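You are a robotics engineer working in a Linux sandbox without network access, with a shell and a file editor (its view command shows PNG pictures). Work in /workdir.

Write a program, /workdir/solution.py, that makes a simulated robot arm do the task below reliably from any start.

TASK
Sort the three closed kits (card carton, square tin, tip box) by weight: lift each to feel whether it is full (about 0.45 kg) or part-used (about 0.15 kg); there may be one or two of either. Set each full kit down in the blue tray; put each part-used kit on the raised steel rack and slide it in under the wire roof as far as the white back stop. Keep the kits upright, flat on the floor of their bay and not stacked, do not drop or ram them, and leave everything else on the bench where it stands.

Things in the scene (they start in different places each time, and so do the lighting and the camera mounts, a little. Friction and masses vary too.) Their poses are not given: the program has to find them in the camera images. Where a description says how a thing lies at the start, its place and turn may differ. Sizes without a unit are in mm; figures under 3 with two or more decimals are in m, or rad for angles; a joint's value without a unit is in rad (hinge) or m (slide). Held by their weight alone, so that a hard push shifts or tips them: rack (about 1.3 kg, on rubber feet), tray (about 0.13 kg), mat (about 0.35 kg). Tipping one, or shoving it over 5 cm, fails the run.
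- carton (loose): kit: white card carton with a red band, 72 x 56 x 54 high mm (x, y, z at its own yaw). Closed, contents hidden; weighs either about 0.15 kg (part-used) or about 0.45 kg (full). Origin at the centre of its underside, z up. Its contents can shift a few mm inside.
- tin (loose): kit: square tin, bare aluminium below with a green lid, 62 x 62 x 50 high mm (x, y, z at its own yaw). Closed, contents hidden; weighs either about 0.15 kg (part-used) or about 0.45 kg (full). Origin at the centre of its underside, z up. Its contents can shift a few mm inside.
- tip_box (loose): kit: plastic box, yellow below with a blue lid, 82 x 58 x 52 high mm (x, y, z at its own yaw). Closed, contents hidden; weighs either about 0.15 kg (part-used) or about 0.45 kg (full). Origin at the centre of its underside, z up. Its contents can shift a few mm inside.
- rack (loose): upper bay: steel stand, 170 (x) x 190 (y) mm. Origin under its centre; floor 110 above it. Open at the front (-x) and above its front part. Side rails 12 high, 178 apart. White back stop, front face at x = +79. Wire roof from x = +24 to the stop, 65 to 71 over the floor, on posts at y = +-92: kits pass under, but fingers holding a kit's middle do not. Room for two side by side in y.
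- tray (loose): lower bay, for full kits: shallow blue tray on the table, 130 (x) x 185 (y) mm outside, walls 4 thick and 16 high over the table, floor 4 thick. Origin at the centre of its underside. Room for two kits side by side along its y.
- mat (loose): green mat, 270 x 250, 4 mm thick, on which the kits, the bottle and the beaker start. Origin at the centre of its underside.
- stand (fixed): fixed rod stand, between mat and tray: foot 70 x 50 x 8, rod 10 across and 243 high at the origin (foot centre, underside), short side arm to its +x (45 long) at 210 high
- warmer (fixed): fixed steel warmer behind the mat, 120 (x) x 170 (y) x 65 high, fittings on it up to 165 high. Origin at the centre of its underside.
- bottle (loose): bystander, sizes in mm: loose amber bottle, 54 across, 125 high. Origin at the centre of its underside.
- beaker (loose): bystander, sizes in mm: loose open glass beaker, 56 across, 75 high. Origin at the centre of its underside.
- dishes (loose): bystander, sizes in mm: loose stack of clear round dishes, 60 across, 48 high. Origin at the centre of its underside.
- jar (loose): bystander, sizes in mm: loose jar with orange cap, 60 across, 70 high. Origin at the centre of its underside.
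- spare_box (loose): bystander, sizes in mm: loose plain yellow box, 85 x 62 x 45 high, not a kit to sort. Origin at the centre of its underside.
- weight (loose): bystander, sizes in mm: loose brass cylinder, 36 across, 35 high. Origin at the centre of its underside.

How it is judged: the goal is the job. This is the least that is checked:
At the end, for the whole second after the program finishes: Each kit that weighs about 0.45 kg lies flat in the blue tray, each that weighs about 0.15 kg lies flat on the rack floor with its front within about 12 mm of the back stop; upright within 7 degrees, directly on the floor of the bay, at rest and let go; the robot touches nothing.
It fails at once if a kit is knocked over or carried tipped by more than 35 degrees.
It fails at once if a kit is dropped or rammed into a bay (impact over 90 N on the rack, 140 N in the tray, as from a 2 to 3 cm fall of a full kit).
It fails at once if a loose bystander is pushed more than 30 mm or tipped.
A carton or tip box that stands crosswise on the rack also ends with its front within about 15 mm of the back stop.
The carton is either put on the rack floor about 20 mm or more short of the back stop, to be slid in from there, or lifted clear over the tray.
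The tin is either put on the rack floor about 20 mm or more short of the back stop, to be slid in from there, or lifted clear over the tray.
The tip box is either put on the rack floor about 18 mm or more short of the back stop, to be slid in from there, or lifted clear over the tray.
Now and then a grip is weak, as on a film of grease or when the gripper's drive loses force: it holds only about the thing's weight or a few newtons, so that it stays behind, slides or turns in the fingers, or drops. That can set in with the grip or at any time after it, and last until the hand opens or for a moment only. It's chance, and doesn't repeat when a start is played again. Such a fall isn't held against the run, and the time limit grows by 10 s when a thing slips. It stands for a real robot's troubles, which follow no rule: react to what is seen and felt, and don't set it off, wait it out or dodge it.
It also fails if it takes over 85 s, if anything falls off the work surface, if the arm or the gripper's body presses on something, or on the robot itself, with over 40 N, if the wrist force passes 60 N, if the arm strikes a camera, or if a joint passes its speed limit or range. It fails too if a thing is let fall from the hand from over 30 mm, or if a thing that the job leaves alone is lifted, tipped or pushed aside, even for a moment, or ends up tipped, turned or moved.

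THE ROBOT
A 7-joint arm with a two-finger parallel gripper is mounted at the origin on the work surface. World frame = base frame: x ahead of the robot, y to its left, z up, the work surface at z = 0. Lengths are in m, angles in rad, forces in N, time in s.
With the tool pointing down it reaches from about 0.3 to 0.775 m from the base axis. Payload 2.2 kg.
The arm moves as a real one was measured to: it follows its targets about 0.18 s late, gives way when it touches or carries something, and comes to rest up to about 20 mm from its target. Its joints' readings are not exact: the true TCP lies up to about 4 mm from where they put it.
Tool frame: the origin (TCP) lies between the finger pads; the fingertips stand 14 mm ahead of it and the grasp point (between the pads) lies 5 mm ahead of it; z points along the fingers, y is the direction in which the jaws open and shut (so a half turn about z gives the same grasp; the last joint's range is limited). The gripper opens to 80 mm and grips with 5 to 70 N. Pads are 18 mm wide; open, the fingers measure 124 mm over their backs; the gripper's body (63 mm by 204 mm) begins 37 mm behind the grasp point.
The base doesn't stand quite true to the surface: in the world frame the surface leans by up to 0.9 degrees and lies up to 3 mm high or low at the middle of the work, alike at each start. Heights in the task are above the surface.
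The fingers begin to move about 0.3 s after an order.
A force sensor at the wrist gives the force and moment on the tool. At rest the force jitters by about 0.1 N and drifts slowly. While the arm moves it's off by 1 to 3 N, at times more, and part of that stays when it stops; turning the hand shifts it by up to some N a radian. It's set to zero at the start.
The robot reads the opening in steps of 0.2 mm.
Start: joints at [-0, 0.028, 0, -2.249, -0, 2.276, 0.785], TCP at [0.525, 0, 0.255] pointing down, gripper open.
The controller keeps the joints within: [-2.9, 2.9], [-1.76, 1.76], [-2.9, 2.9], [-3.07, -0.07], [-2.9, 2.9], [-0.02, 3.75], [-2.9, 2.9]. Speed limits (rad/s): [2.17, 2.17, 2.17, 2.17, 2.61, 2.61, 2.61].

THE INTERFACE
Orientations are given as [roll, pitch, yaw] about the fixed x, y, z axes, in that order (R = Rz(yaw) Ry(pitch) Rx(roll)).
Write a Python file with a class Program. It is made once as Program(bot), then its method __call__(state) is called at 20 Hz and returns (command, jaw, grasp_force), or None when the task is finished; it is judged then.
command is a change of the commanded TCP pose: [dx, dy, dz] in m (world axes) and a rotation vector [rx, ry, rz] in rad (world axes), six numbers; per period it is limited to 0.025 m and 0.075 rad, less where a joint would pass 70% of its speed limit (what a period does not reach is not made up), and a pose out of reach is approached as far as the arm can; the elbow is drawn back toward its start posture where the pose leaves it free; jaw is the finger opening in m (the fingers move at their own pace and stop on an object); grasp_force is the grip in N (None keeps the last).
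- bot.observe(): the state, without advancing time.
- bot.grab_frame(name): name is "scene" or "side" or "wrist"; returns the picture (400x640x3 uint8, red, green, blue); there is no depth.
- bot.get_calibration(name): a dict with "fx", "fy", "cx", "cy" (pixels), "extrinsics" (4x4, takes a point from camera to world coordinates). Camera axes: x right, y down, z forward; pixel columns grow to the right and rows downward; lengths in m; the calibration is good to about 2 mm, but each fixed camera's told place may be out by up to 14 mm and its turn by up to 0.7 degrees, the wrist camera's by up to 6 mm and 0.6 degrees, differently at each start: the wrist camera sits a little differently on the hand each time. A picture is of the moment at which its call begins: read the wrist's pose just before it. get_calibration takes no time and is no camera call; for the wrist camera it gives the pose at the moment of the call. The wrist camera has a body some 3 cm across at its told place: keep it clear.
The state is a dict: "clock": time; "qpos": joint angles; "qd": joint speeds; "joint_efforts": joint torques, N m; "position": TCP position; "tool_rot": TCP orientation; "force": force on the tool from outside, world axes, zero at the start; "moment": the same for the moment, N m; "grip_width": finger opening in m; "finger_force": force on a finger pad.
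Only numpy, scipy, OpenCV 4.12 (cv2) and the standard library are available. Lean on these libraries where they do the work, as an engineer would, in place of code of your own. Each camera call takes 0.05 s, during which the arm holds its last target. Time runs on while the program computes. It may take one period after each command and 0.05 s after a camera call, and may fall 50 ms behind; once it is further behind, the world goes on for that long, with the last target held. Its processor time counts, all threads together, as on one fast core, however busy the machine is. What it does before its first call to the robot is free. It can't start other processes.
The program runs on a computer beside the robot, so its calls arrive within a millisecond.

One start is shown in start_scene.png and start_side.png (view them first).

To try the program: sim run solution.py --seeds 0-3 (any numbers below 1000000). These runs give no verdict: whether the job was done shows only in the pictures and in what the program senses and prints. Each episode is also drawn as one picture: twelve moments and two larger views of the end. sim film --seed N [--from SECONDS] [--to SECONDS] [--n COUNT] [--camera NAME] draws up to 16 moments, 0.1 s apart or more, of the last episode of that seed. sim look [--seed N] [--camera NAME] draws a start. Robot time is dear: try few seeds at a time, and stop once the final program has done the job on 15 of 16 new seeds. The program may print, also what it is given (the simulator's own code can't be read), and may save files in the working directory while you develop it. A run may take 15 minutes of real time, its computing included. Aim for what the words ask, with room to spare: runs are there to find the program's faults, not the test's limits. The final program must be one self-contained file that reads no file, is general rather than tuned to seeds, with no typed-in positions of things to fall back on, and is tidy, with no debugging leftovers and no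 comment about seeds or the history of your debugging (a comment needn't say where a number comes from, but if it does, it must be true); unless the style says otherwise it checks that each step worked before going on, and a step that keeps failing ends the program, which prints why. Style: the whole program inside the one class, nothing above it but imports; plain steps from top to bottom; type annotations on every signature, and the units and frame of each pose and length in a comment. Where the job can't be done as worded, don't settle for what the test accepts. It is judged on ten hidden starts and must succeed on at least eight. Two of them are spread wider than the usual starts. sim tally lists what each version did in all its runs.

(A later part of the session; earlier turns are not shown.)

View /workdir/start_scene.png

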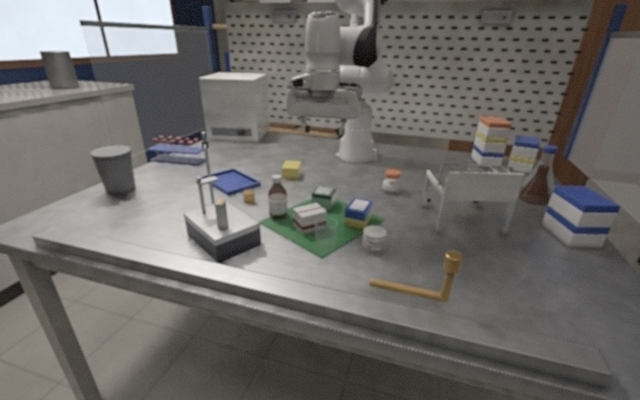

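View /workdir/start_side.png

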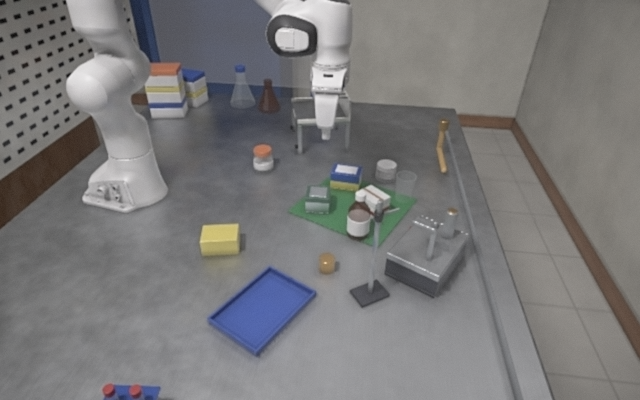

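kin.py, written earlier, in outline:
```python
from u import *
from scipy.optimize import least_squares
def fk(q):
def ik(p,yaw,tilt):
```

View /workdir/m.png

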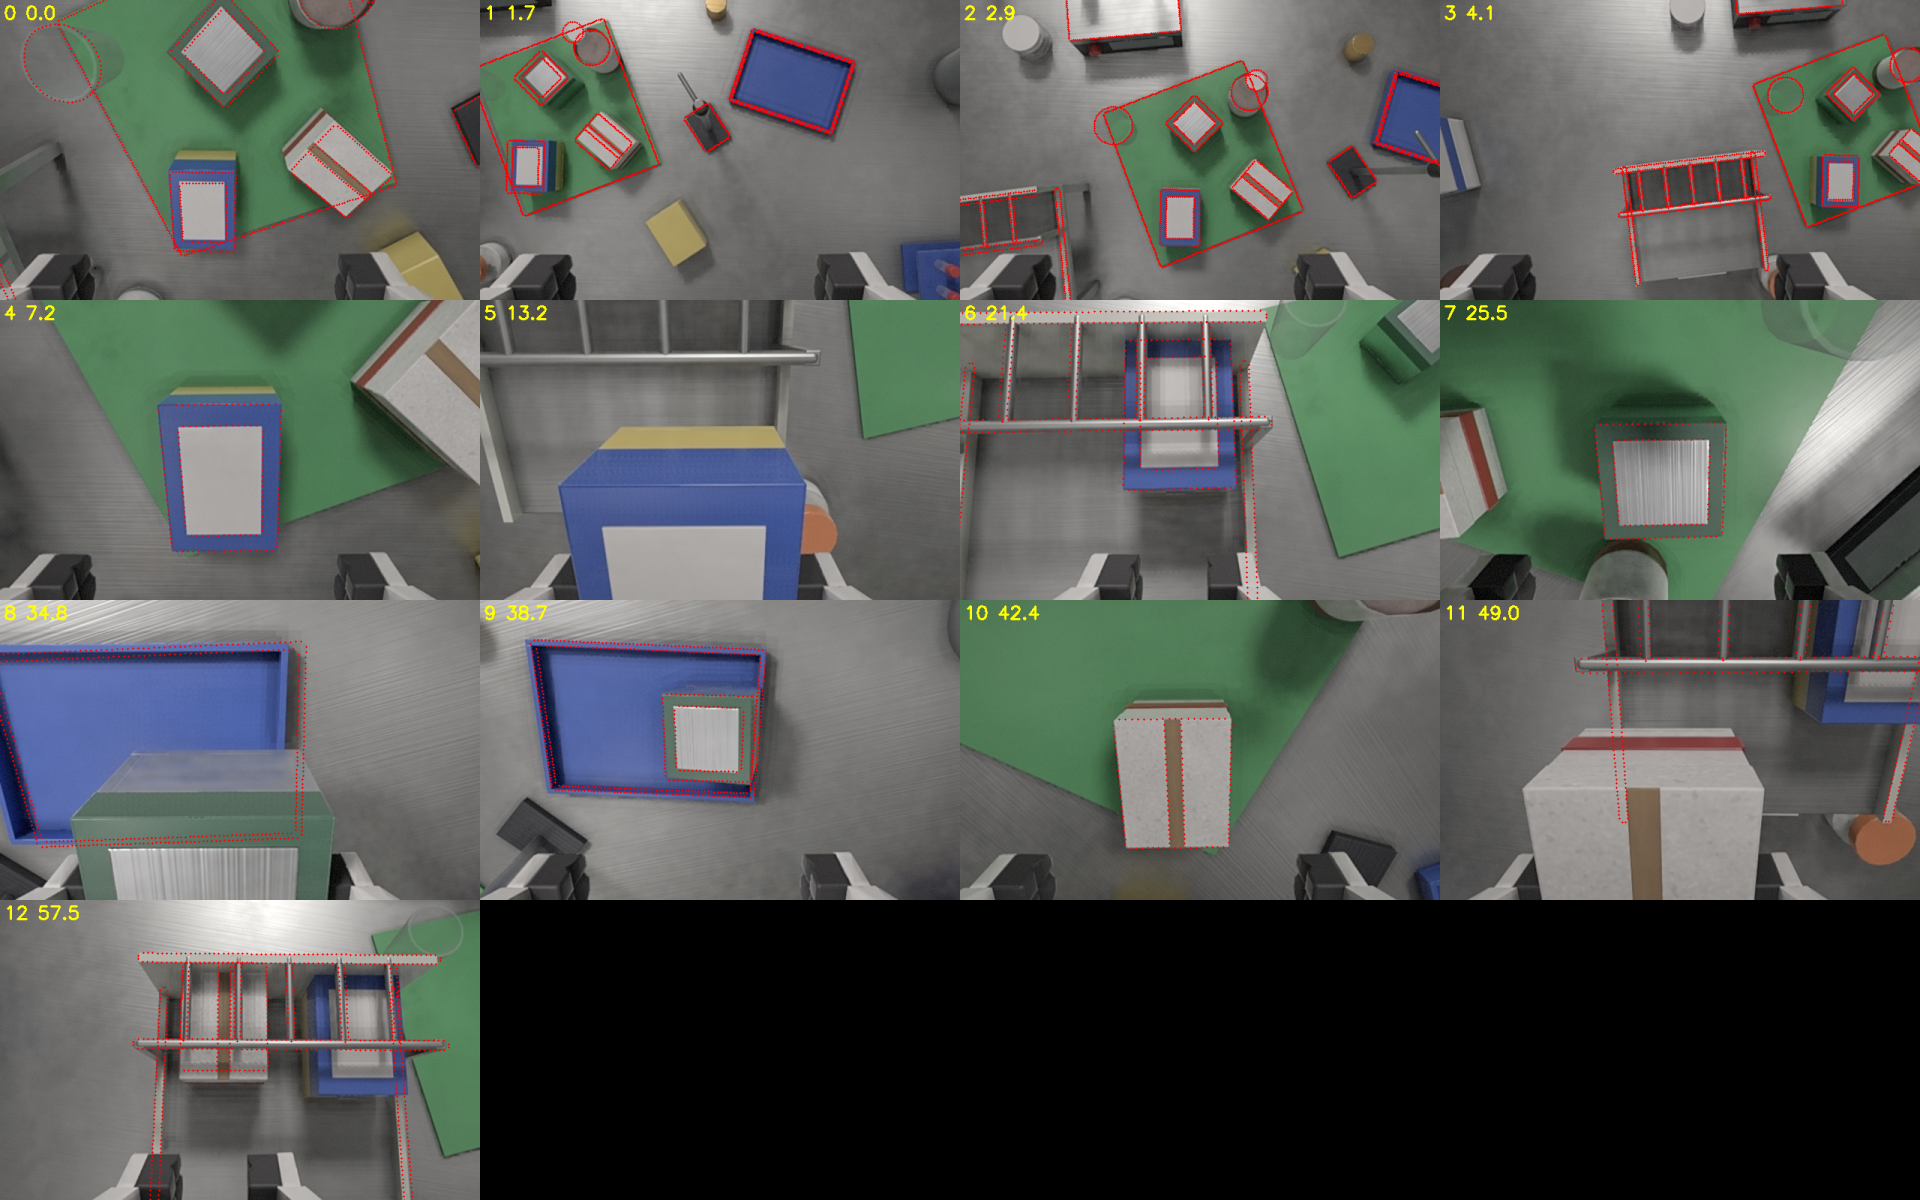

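```bash
cd /workdir; cat > idf.py <<'E'
import pickle,glob,numpy as np
from scipy.spatial.transform import Rotation as R
from kin import fk,X,DH
np.set_printoptions(precision=3,suppress=True,linewidth=200)
def jac(q):
    T=np.eye(4); Z=[];O=[]
    for (a,d,al),t in zip(DH,q):
        ca,sa,c,s=np.cos(al),np.sin(al),np.cos(t),np.sin(t)
        T=T@np.array([[c,-s,0,a],[s*ca,c*ca,-sa,-d*sa],[s*sa,c*sa,ca,d*ca],[0,0,0,1]]); Z.append(T[:3,2]);O.append(T[:3,3])
    T=T@X; return np.vstack([np.cross(Z,T[:3,3]-np.array(O)).T,np.array(Z).T]),T
def recon(seed):
    shots,log,ev,mount,poses=pickle.load(open(f'runs/seed{seed}.pkl','rb'))
    p=log[0][0]['position'].copy(); Rc=R.from_euler('xyz',log[0][0]['tool_rot']); rows=[]
    for st,ref,c,n in log[:-1]:
        p=p+c[0][:3]; Rc=R.from_rotvec(c[0][3:])*Rc; q=st['qpos'].copy()
        for _ in range(3):
            J,T=jac(q); q=q+np.linalg.pinv(J)@np.r_[p-T[:3,3],(Rc*R.from_matrix(T[:3,:3]).inv()).as_rotvec()]
        rows.append((st['clock'],st['qpos'],st['qd'],q,c[0],n,st['joint_efforts']))
    return rows
if __name__=='__main__':
  rows=recon(7); print(max(np.linalg.norm(r[4][:3]) for r in rows),max(np.linalg.norm(r[4][3:]) for r in rows))
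  for r in rows:
    if 6.6<r[0]<11.6 : print(f'{r[0]:.2f}',((r[3]-r[1])*1e3).round().astype(int),(r[2]*1e3).round().astype(int),r[6].round(2),r[5][-14:])
  for sd in (7,8):
   rows=recon(sd); t=np.array([r[0] for r in rows]); q,qd,qt=(np.array([r[k] for r in rows]) for k in (1,2,3)); qdd=np.gradient(qd,t,axis=0)
   for j in range(7):
    best=[]
    for d in np.arange(0.025,.2,.0125):
        e=np.interp(t-d,t,qt[:,j])-q[:,j]; m=(abs(qd[:,j])>.015)&(t<30)
        A=np.c_[qd[:,j],qdd[:,j],np.sign(qd[:,j]),np.ones(len(t))][m]; x=np.linalg.lstsq(A,e[m],rcond=None)[0]; best.append((np.std(A@x-e[m]),d,x))
    b=min(best,key=lambda b:b[0]); print(j+1,f'res {b[0]*1e3:.1f} d {b[1]:.3f}',b[2]*1e3)
E
python3 idf.py
```

```bash
cd /workdir; sim film --seed 7 --from 36.5 --to 39 --n 6 --camera side
```

```text
0.02295990300596105 0.06502668910970218
6.61 [ -3  94 -16  33  15  47 -41] [ -83  406 -141    0    1  261 -198] [  0.29 -21.76   0.6   22.52   1.09   2.81  -0.45] gh/travel/move
6.66 [  0 102 -11  32  14  63 -35] [ -50  351  -81    9    1  237 -113] [  0.27 -22.4    0.59  22.89   0.99   2.82  -0.46] gh/travel/move
6.71 [  1 117  -9  29  14  85 -32] [-21 308 -36  22  -1 232 -44] [ -0.04 -22.04   0.27  22.33   0.93   2.85  -0.47] gh/travel/move
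6.76 [  1 135  -8  26  14 109 -33] [  2 296  -7  17  -3 283  -6] [ -0.52 -21.1   -0.21  21.35   0.88   2.81  -0.49] gh/travel/move
6.81 [  1 154  -7  25  14 129 -34] [ -2 320  -3  -2   2 364   1] [ -0.7  -20.25  -0.4   20.42   0.82   2.78  -0.5 ] gh/travel/move
6.86 [  0 169  -7  24  15 141 -35] [  2 388   2   2  -1 455  -2] [ -0.8  -19.79  -0.45  19.41   0.78   2.75  -0.51] gh/travel/move
6.91 [ -1 174  -7  25  14 142 -36] [  1 477   1   1   0 541  -2] [ -0.88 -19.91  -0.49  18.62   0.75   2.69  -0.52] gh/travel/move
6.96 [ -2 167  -6  25  14 130 -36] [  0 562   0  -3   0 607  -8] [ -0.98 -20.74  -0.53  18.21   0.72   2.65  -0.51] gh/travel/move
7.01 [ -4 144  -6  25  12 105 -35] [  0 625  -1   1   1 636  -9] [ -1.08 -22.24  -0.57  18.2    0.69   2.61  -0.51] gh/travel/move
7.06 [ -5 114  -6  25  10  75 -34] [  1 649   2  -1   0 613 -10] [ -1.16 -24.27  -0.61  18.57   0.64   2.6   -0.51] gh/settle/wait
7.11 [ -6  85  -5  24   8  50 -33] [ -1 615  -1  -1  -2 538 -10] [ -1.24 -26.63  -0.66  19.23   0.57   2.62  -0.5 ] gh/settle/wait
7.16 [ -7  59  -5  22   7  30 -33] [ -1 525   1   0  -1 419  -5] [ -1.31 -28.67  -0.71  19.88   0.48   2.69  -0.51] gh/settle/wait
7.21 [ -8  42  -4  21   6  20 -33] [ -3 403   1   9   2 284  -3] [ -1.37 -29.67  -0.73  19.99   0.4    2.78  -0.51] and_weigh/move
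7.31 [ -8  24  -2  18   6  15 -34] [ -7 163   0  17   1 100  -3] [ -1.35 -29.56  -0.73  19.35   0.31   2.8   -0.51] and_weigh/move
7.36 [ -7  32   0  17   6  29 -34] [-9 74  1 15 -1 47 -7] [ -1.3  -28.66  -0.67  18.73   0.28   2.81  -0.52] and_weigh/move
7.41 [ -5  42   1  16   6  42 -35] [ -4  23   0   0   1  58 -13] [ -1.2  -27.34  -0.51  18.03   0.24   2.79  -0.52] and_weigh/move
7.46 [ -5  45   2  14   5  45 -34] [ -2  22   0  -1   0  93 -21] [ -1.06 -26.09  -0.3   17.23   0.22   2.77  -0.52] and_weigh/move
7.51 [ -5  43   2  13   5  43 -32] [ -1  61  -2   0   1 148 -29] [ -0.87 -25.38  -0.05  16.62   0.19   2.72  -0.52] and_weigh/move
7.56 [ -4  43   2  11   4  41 -30] [ -3 107  -3  -1   0 183 -29] [ -0.75 -25.64   0.12  16.47   0.15   2.65  -0.51] and_weigh/move
7.61 [ -4  46   2  10   4  42 -29] [  0 131   0   2   1 175 -23] [ -0.71 -26.45   0.18  16.61   0.12   2.64  -0.5 ] and_weigh/move
7.66 [ -4  50   3  10   4  45 -28] [  2 133   0   2   1 153 -14] [ -0.67 -26.93   0.24  16.61   0.08   2.69  -0.5 ] and_weigh/move
7.71 [ -4  56   4   9   5  51 -27] [  1 134   0  -1  -1 146 -11] [ -0.61 -26.94   0.33  16.38   0.05   2.72  -0.52] and_weigh/move
7.76 [ -3  64   5   9   5  57 -27] [  1 143   1   0  -1 153 -10] [ -0.53 -26.76   0.45  16.02   0.02   2.73  -0.51] and_weigh/move
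7.81 [ -3  72   6  10   6  64 -27] [  0 161   0   1   0 175  -9] [ -0.45 -26.6    0.55  15.66  -0.     2.72  -0.51] and_weigh/move
7.86 [ -3  81   6  11   7  70 -26] [  2 191   5  -1   2 201  -7] [ -0.4  -26.52   0.61  15.33  -0.     2.71  -0.51] and_weigh/move
7.91 [ -3  88   7  12   7  74 -26] [ -1 222  13   0   1 235  -2] [ -0.39 -26.56   0.62  15.07  -0.01   2.71  -0.51] and_weigh/move
7.96 [ -4  93   8  14   8  77 -26] [  0 257  16   1   0 262  -1] [ -0.4  -26.73   0.6   14.86  -0.     2.7   -0.5 ] and_weigh/move
8.01 [ -5  97   9  17   8  78 -26] [ -1 288  20   1   0 290   0] [ -0.41 -27.03   0.57  14.74   0.02   2.7   -0.48] and_weigh/move
8.06 [ -6  98  10  19   9  76 -26] [  2 318  21  -2   0 310   0] [ -0.44 -27.44   0.55  14.66   0.04   2.69  -0.48] and_weigh/move
8.11 [ -7  97  10  22   9  71 -26] [ -1 335  18   0  -1 322  -2] [ -0.46 -27.93   0.53  14.67   0.05   2.7   -0.46] and_weigh/move
8.16 [ -8  93  11  25   9  64 -26] [  1 345  21   0   0 323   0] [ -0.5  -28.47   0.53  14.74   0.08   2.71  -0.46] and_weigh/move
8.21 [ -9  86  11  28   9  55 -25] [  0 342  16   0   1 318   1] [ -0.53 -29.03   0.53  14.86   0.11   2.72  -0.44] and_weigh/move
8.26 [-11  77  12  31   9  44 -25] [  0 328  14   1   1 300  -1] [ -0.57 -29.59   0.54  15.03   0.13   2.72  -0.43] and_weigh/move
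8.31 [-12  65  13  33   9  31 -24] [ -2 303  12   2   0 276  -1] [ -0.62 -30.11   0.56  15.2    0.15   2.73  -0.43] and_weigh/move
8.36 [-14  52  13  35   9  18 -24] [  2 273   9  15  -1 228   0] [ -0.68 -30.61   0.56  15.26   0.17   2.74  -0.41] gh/settle/wait
8.41 [-15  40  14  36   9   7 -23] [  1 229   9  34   1 170   2] [ -0.73 -31.07   0.57  15.21   0.21   2.76  -0.4 ] gh/settle/wait
8.46 [-16  30  14  36   9  -1 -23] [  0 183   6  55   0 109   1] [ -0.78 -31.41   0.57  15.08   0.24   2.77  -0.39] gh/settle/wait
8.51 [-17  22  15  35  10  -6 -23] [  2 132   4  67   0  54   3] [ -0.85 -31.51   0.59  14.89   0.27   2.77  -0.38] d_weigh/settle
8.56 [-18  15  15  33  11  -9 -23] [ 0 83  2 73  2  9  0] [ -0.92 -31.42   0.61  14.68   0.31   2.78  -0.36] d_weigh/settle
8.61 [-19  10  16  30  12 -11 -23] [-1 42  2 67  1  2 -1] [ -0.98 -31.18   0.61  14.44   0.35   2.67  -0.36] d_weigh/settle
8.66 [-20   7  16  27  12 -12 -23] [ 0 10  0 54 -1  0  0] [ -1.05 -30.94   0.62  14.27   0.4    2.53  -0.35] d_weigh/settle
8.71 [-20   5  17  25  13 -14 -24] [-1  2  0 54  1 -2  0] [ -1.12 -30.86   0.63  14.12   0.44   2.42  -0.32] d_weigh/settle
8.76 [-21   3  18  22  14 -16 -24] [ 0 -2  1 45  0 -2  1] [ -1.2  -30.97   0.62  14.07   0.49   2.35  -0.32] d_weigh/settle
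8.81 [-22   1  18  19  15 -18 -24] [ 1  1  0 36 -4  1  0] [ -1.27 -31.11   0.62  14.06   0.53   2.29  -0.3 ] d_weigh/settle
8.86 [-23  -2  19  16  16 -19 -24] [-3  3  1 25 -2 -1  1] [ -1.35 -31.25   0.61  14.07   0.58   2.25  -0.29] d_weigh/settle
8.91 [-23  -4  19  14  17 -21 -25] [ 0  0 -1 16  0  1  0] [ -1.42 -31.4    0.61  14.11   0.63   2.22  -0.27] d_weigh/settle
8.96 [-24  -6  20  11  18 -23 -25] [-4  2  1  7  1  1 -3] [ -1.48 -31.57   0.6   14.16   0.67   2.19  -0.26] d_weigh/settle
9.01 [-25  -8  20  10  19 -24 -25] [-9 -1  5  0  1 -3  1] [ -1.49 -31.72   0.58  14.19   0.71   2.16  -0.25] d_weigh/settle
9.06 [-25 -10  20   8  19 -26 -25] [-15  -1   9  -4   1   2   2] [ -1.49 -31.82   0.58  14.13   0.75   2.1   -0.25] d_weigh/settle
9.11 [-25 -12  21   7  20 -28 -25] [-16   0   9   0  -1   1  -2] [ -1.48 -31.91   0.59  14.03   0.77   2.03  -0.24] d_weigh/settle
9.16 [-25 -14  21   5  20 -30 -24] [-20  -2  11  -1   0  -2  -1] [ -1.46 -32.     0.61  13.95   0.8    1.97  -0.24] d_weigh/settle
9.21 [-25 -16  21   4  20 -31 -24] [-20  -1  10   0   2  -1   0] [ -1.43 -32.08   0.63  13.85   0.83   1.9   -0.23] d_weigh/settle
9.26 [-25 -18  21   3  21 -33 -24] [-19   0  12  -1  -1   0   0] [ -1.42 -32.17   0.65  13.75   0.86   1.84  -0.22] d_weigh/settle
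9.31 [-25 -21  21   1  21 -35 -23] [-19   1  11   3   0  -2  -2] [ -1.4  -32.24   0.67  13.66   0.88   1.77  -0.22] d_weigh/settle
9.36 [-25 -23  21   0  21 -37 -23] [-16   1   9  -1   2  -1  -3] [ -1.38 -32.33   0.69  13.57   0.9    1.71  -0.2 ] igh/mean_force
9.41 [-24 -25  22  -2  21 -38 -23] [-14   0   9  -2   3   0   1] [ -1.37 -32.42   0.69  13.49   0.92   1.64  -0.21] igh/mean_force
9.46 [-24 -27  22  -3  21 -40 -22] [-13   0   8  -1   1   0   1] [ -1.38 -32.51   0.7   13.39   0.95   1.58  -0.2 ] igh/mean_force
9.51 [-24 -29  22  -5  21 -42 -22] [-10  -1   7  -3  -2 -10   0] [ -1.38 -32.63   0.7   13.34   0.96   1.56  -0.18] igh/mean_force
9.56 [-24 -31  21  -6  21 -43 -21] [-10   1  10  -2  -2 -21  -1] [ -1.38 -32.78   0.69  13.32   0.98   1.57  -0.17] igh/mean_force
9.61 [-23 -33  21  -8  21 -43 -21] [ -6  -4   6   1  -2 -26  -1] [ -1.39 -32.87   0.69  13.27   1.     1.58  -0.16] pick_and_weigh
9.66 [-23 -35  21  -9  22 -43 -21] [ -4 -12   6   0  -1 -31   1] [ -1.4  -32.91   0.68  13.21   1.01   1.59  -0.15] pick_and_weigh
9.71 [-23 -36  21 -10  22 -42 -20] [ -4 -15   8   0   0 -40   1] [ -1.41 -32.91   0.68  13.12   1.02   1.59  -0.14] pick_and_weigh
9.76 [-23 -37  21 -12  22 -40 -20] [ -2 -20   4  -1   0 -41   0] [ -1.42 -32.87   0.68  13.02   1.03   1.59  -0.13] pick_and_weigh
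9.81 [-22 -38  21 -13  22 -39 -20] [ -4 -25   3   1  -1 -42   1] [ -1.42 -32.81   0.67  12.91   1.05   1.59  -0.12] pick_and_weigh
9.86 [-22 -38  20 -15  22 -37 -19] [ -1 -30   3   1   1 -37   0] [ -1.43 -32.75   0.67  12.8    1.06   1.59  -0.11] pick_and_weigh
9.91 [-22 -38  20 -16  22 -35 -19] [  0 -27   3   0   5 -34   3] [ -1.42 -32.67   0.67  12.68   1.06   1.59  -0.09] pick_and_weigh
9.96 [-22 -37  20 -18  23 -32 -19] [ -2 -28   2  -1   3 -29   0] [ -1.42 -32.6    0.67  12.55   1.05   1.58  -0.09] pick_and_weigh
10.01 [-21 -37  20 -19  23 -30 -19] [ -2 -22   4   0   1 -22  -1] [ -1.43 -32.54   0.67  12.44   1.05   1.57  -0.09] pick_and_weigh
10.06 [-21 -37  19 -20  23 -29 -18] [ -2 -22   1  -7   3 -13  -1] [ -1.42 -32.5    0.68  12.38   1.05   1.57  -0.08] pick_and_weigh
10.11 [-21 -36  19 -21  23 -27 -18] [ -3 -18   2 -14   5  -3   0] [ -1.42 -32.47   0.68  12.38   1.05   1.56  -0.07] pick_and_weigh
10.16 [-21 -36  19 -22  22 -26 -18] [  1 -17   8 -20   1   0   2] [ -1.49 -32.48   0.55  12.42   1.06   1.6   -0.06] pick_and_weigh
10.21 [-20 -38  18 -22  22 -27 -17] [  0 -12  -1 -16   4  -8   2] [ -1.48 -32.5    0.61  12.39   1.07   1.64  -0.05] and_weigh/move
10.26 [-20 -44  18 -24  22 -32 -17] [ -1  -9  -1 -15   0   3   3] [ -1.46 -32.49   0.63  12.36   1.06   1.67  -0.04] and_weigh/move
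10.31 [-20 -54  17 -26  22 -39 -16] [ -2  -8   0 -16  -1   1  -1] [ -1.45 -32.59   0.64  12.36   1.06   1.67  -0.04] and_weigh/move
10.36 [-19 -67  17 -28  21 -49 -15] [ -3 -15   0 -18  -1  -2  -2] [ -1.43 -32.99   0.64  12.55   1.05   1.66  -0.02] and_weigh/move
10.41 [-18 -81  16 -30  21 -60 -15] [ -3 -28   1 -30   2 -17   0] [ -1.41 -33.66   0.63  12.98   1.03   1.68  -0.01] and_weigh/move
10.46 [-18 -95  15 -31  20 -71 -14] [ -4 -57   1 -34  -2 -54  -2] [ -1.4  -34.27   0.62  13.38   1.02   1.72  -0.01] and_weigh/move
10.51 [ -17 -107   15  -32   20  -80  -13] [  -2 -107    1  -30    0 -101   -1] [ -1.38 -34.63   0.6   13.65   1.     1.75   0.01] and_weigh/move
10.56 [ -16 -115   13  -33   19  -86  -12] [   0 -163    1  -28    1 -156    1] [ -1.37 -34.69   0.56  13.82   0.98   1.77   0.02] and_weigh/move
10.61 [ -14 -120   12  -33   19  -88  -11] [   1 -219    2  -23    0 -203    3] [ -1.38 -34.46   0.53  13.9    0.97   1.77   0.04] and_weigh/move
10.66 [ -13 -120   11  -34   18  -86  -10] [  -1 -266   -1  -26    1 -241    0] [ -1.38 -33.97   0.49  13.93   0.96   1.76   0.05] and_weigh/move
10.71 [ -12 -114   10  -34   18  -80  -10] [  -1 -303   -2  -31    2 -255    1] [ -1.38 -33.29   0.44  13.91   0.94   1.77   0.06] and_weigh/move
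10.76 [ -10 -104    8  -34   17  -70   -9] [  -2 -325   -2  -36   -1 -263   -1] [ -1.38 -32.48   0.41  13.92   0.92   1.73   0.07] and_weigh/move
10.81 [ -9 -91   7 -33  17 -58  -8] [   1 -324   -1  -42    0 -243   -1] [ -1.37 -31.59   0.37  13.9    0.91   1.71   0.09] and_weigh/wait
10.86 [ -8 -78   6 -32  16 -48  -8] [   2 -305    0  -52    1 -205    0] [ -1.38 -30.7    0.34  13.88   0.9    1.68   0.1 ] and_weigh/wait
10.91 [ -7 -66   5 -30  16 -39  -7] [   1 -263    0  -63    0 -154   -1] [ -1.37 -29.97   0.3   13.92   0.87   1.66   0.11] and_weigh/wait
10.96 [ -6 -54   4 -27  15 -33  -6] [  -1 -215   -2  -69   -1 -103    0] [ -1.36 -29.56   0.27  14.08   0.85   1.65   0.12] and_weigh/wait
11.01 [ -6 -43   3 -23  14 -28  -5] [  -2 -159    1  -70    0  -60    0] [ -1.36 -29.42   0.24  14.3    0.83   1.65   0.14] and_weigh/wait
11.06 [ -5 -34   3 -19  13 -24  -4] [  -1 -109    0  -66    0  -26   -1] [ -1.35 -29.42   0.21  14.51   0.79   1.66   0.16] and_weigh/wait
11.11 [ -5 -26   2 -15  12 -23  -3] [  0 -59  -1 -55   2   0   1] [ -1.34 -29.49   0.19  14.68   0.76   1.67   0.17] and_weigh/wait
11.16 [ -4 -21   2 -12  11 -21  -2] [ -1 -18   0 -38   1  -1   1] [ -1.34 -29.68   0.16  14.84   0.73   1.78   0.18] igh/mean_force
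11.21 [ -4 -17   1  -9  11 -20  -1] [ -1  -1  -2 -32  -1  -3   0] [ -1.33 -29.72   0.13  14.96   0.69   1.86   0.19] igh/mean_force
11.26 [ -4 -14   1  -5  10 -19   0] [  2  -1   0 -30  -1  -2   2] [ -1.33 -29.54   0.11  15.05   0.65   1.91   0.21] igh/mean_force
11.31 [ -3 -10   0  -2   9 -17   1] [ -1  -2   1 -20   0  -1  -2] [ -1.33 -29.3    0.07  15.08   0.61   1.94   0.22] igh/mean_force
11.36 [ -3  -7   0   1   8 -16   2] [  0   0   0 -15   2   1   1] [ -1.32 -29.06   0.05  15.07   0.58   1.96   0.24] igh/mean_force
11.41 [ -3 -10  -1   3   7 -21   3] [ 0 -1 -2 -6 -2  1 -1] [ -1.31 -28.8    0.01  15.05   0.55   1.98   0.25] wn/travel/move
11.46 [ -2 -27  -2   4   5 -38   5] [ 0 -1  0 -1  1 -1  1] [ -1.31 -28.55  -0.02  15.02   0.51   1.98   0.27] wn/travel/move
11.51 [ -1 -54  -3   5   2 -66   7] [-2  2 -1  0 -2 -1  1] [ -1.3  -28.76  -0.03  15.27   0.47   1.96   0.28] wn/travel/move
11.56 [  -1  -90   -4    6    0 -103    9] [ 0  0  0 -1  1  0  1] [ -1.27 -29.97  -0.06  15.98   0.43   1.82   0.29] wn/travel/move
1 res 35.5 d 0.113 [135.132   5.303 -14.796   0.146]
2 res 44.4 d 0.175 [108.903  -2.54   24.448 -30.805]
3 res 46.0 d 0.175 [ 49.859   6.364 -18.494  -4.957]
4 res 25.4 d 0.175 [145.291  -1.233  14.398  14.384]
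5 res 83.5 d 0.075 [215.518  -6.851  24.685  -5.311]
6 res 45.7 d 0.175 [ 93.639   0.641  24.223 -44.165]
7 res 73.4 d 0.175 [ 76.588 -13.497  18.795 -41.866]
1 res 13.3 d 0.188 [31.311 15.437 -7.396 -1.954]
2 res 11.9 d 0.113 [141.599  15.454  22.657 -12.934]
3 res 12.7 d 0.188 [49.623 -6.919 -4.164 -3.058]
4 res 10.5 d 0.125 [150.517   7.732  18.653   7.571]
5 res 13.4 d 0.188 [56.281 -5.604 14.844  6.389]
6 res 8.3 d 0.125 [107.814   7.095  17.404 -16.861]
7 res 9.5 d 0.113 [105.191   8.575  26.23   -7.005]
```

```text
picture: /workdir/pics/part_0_7.png
```

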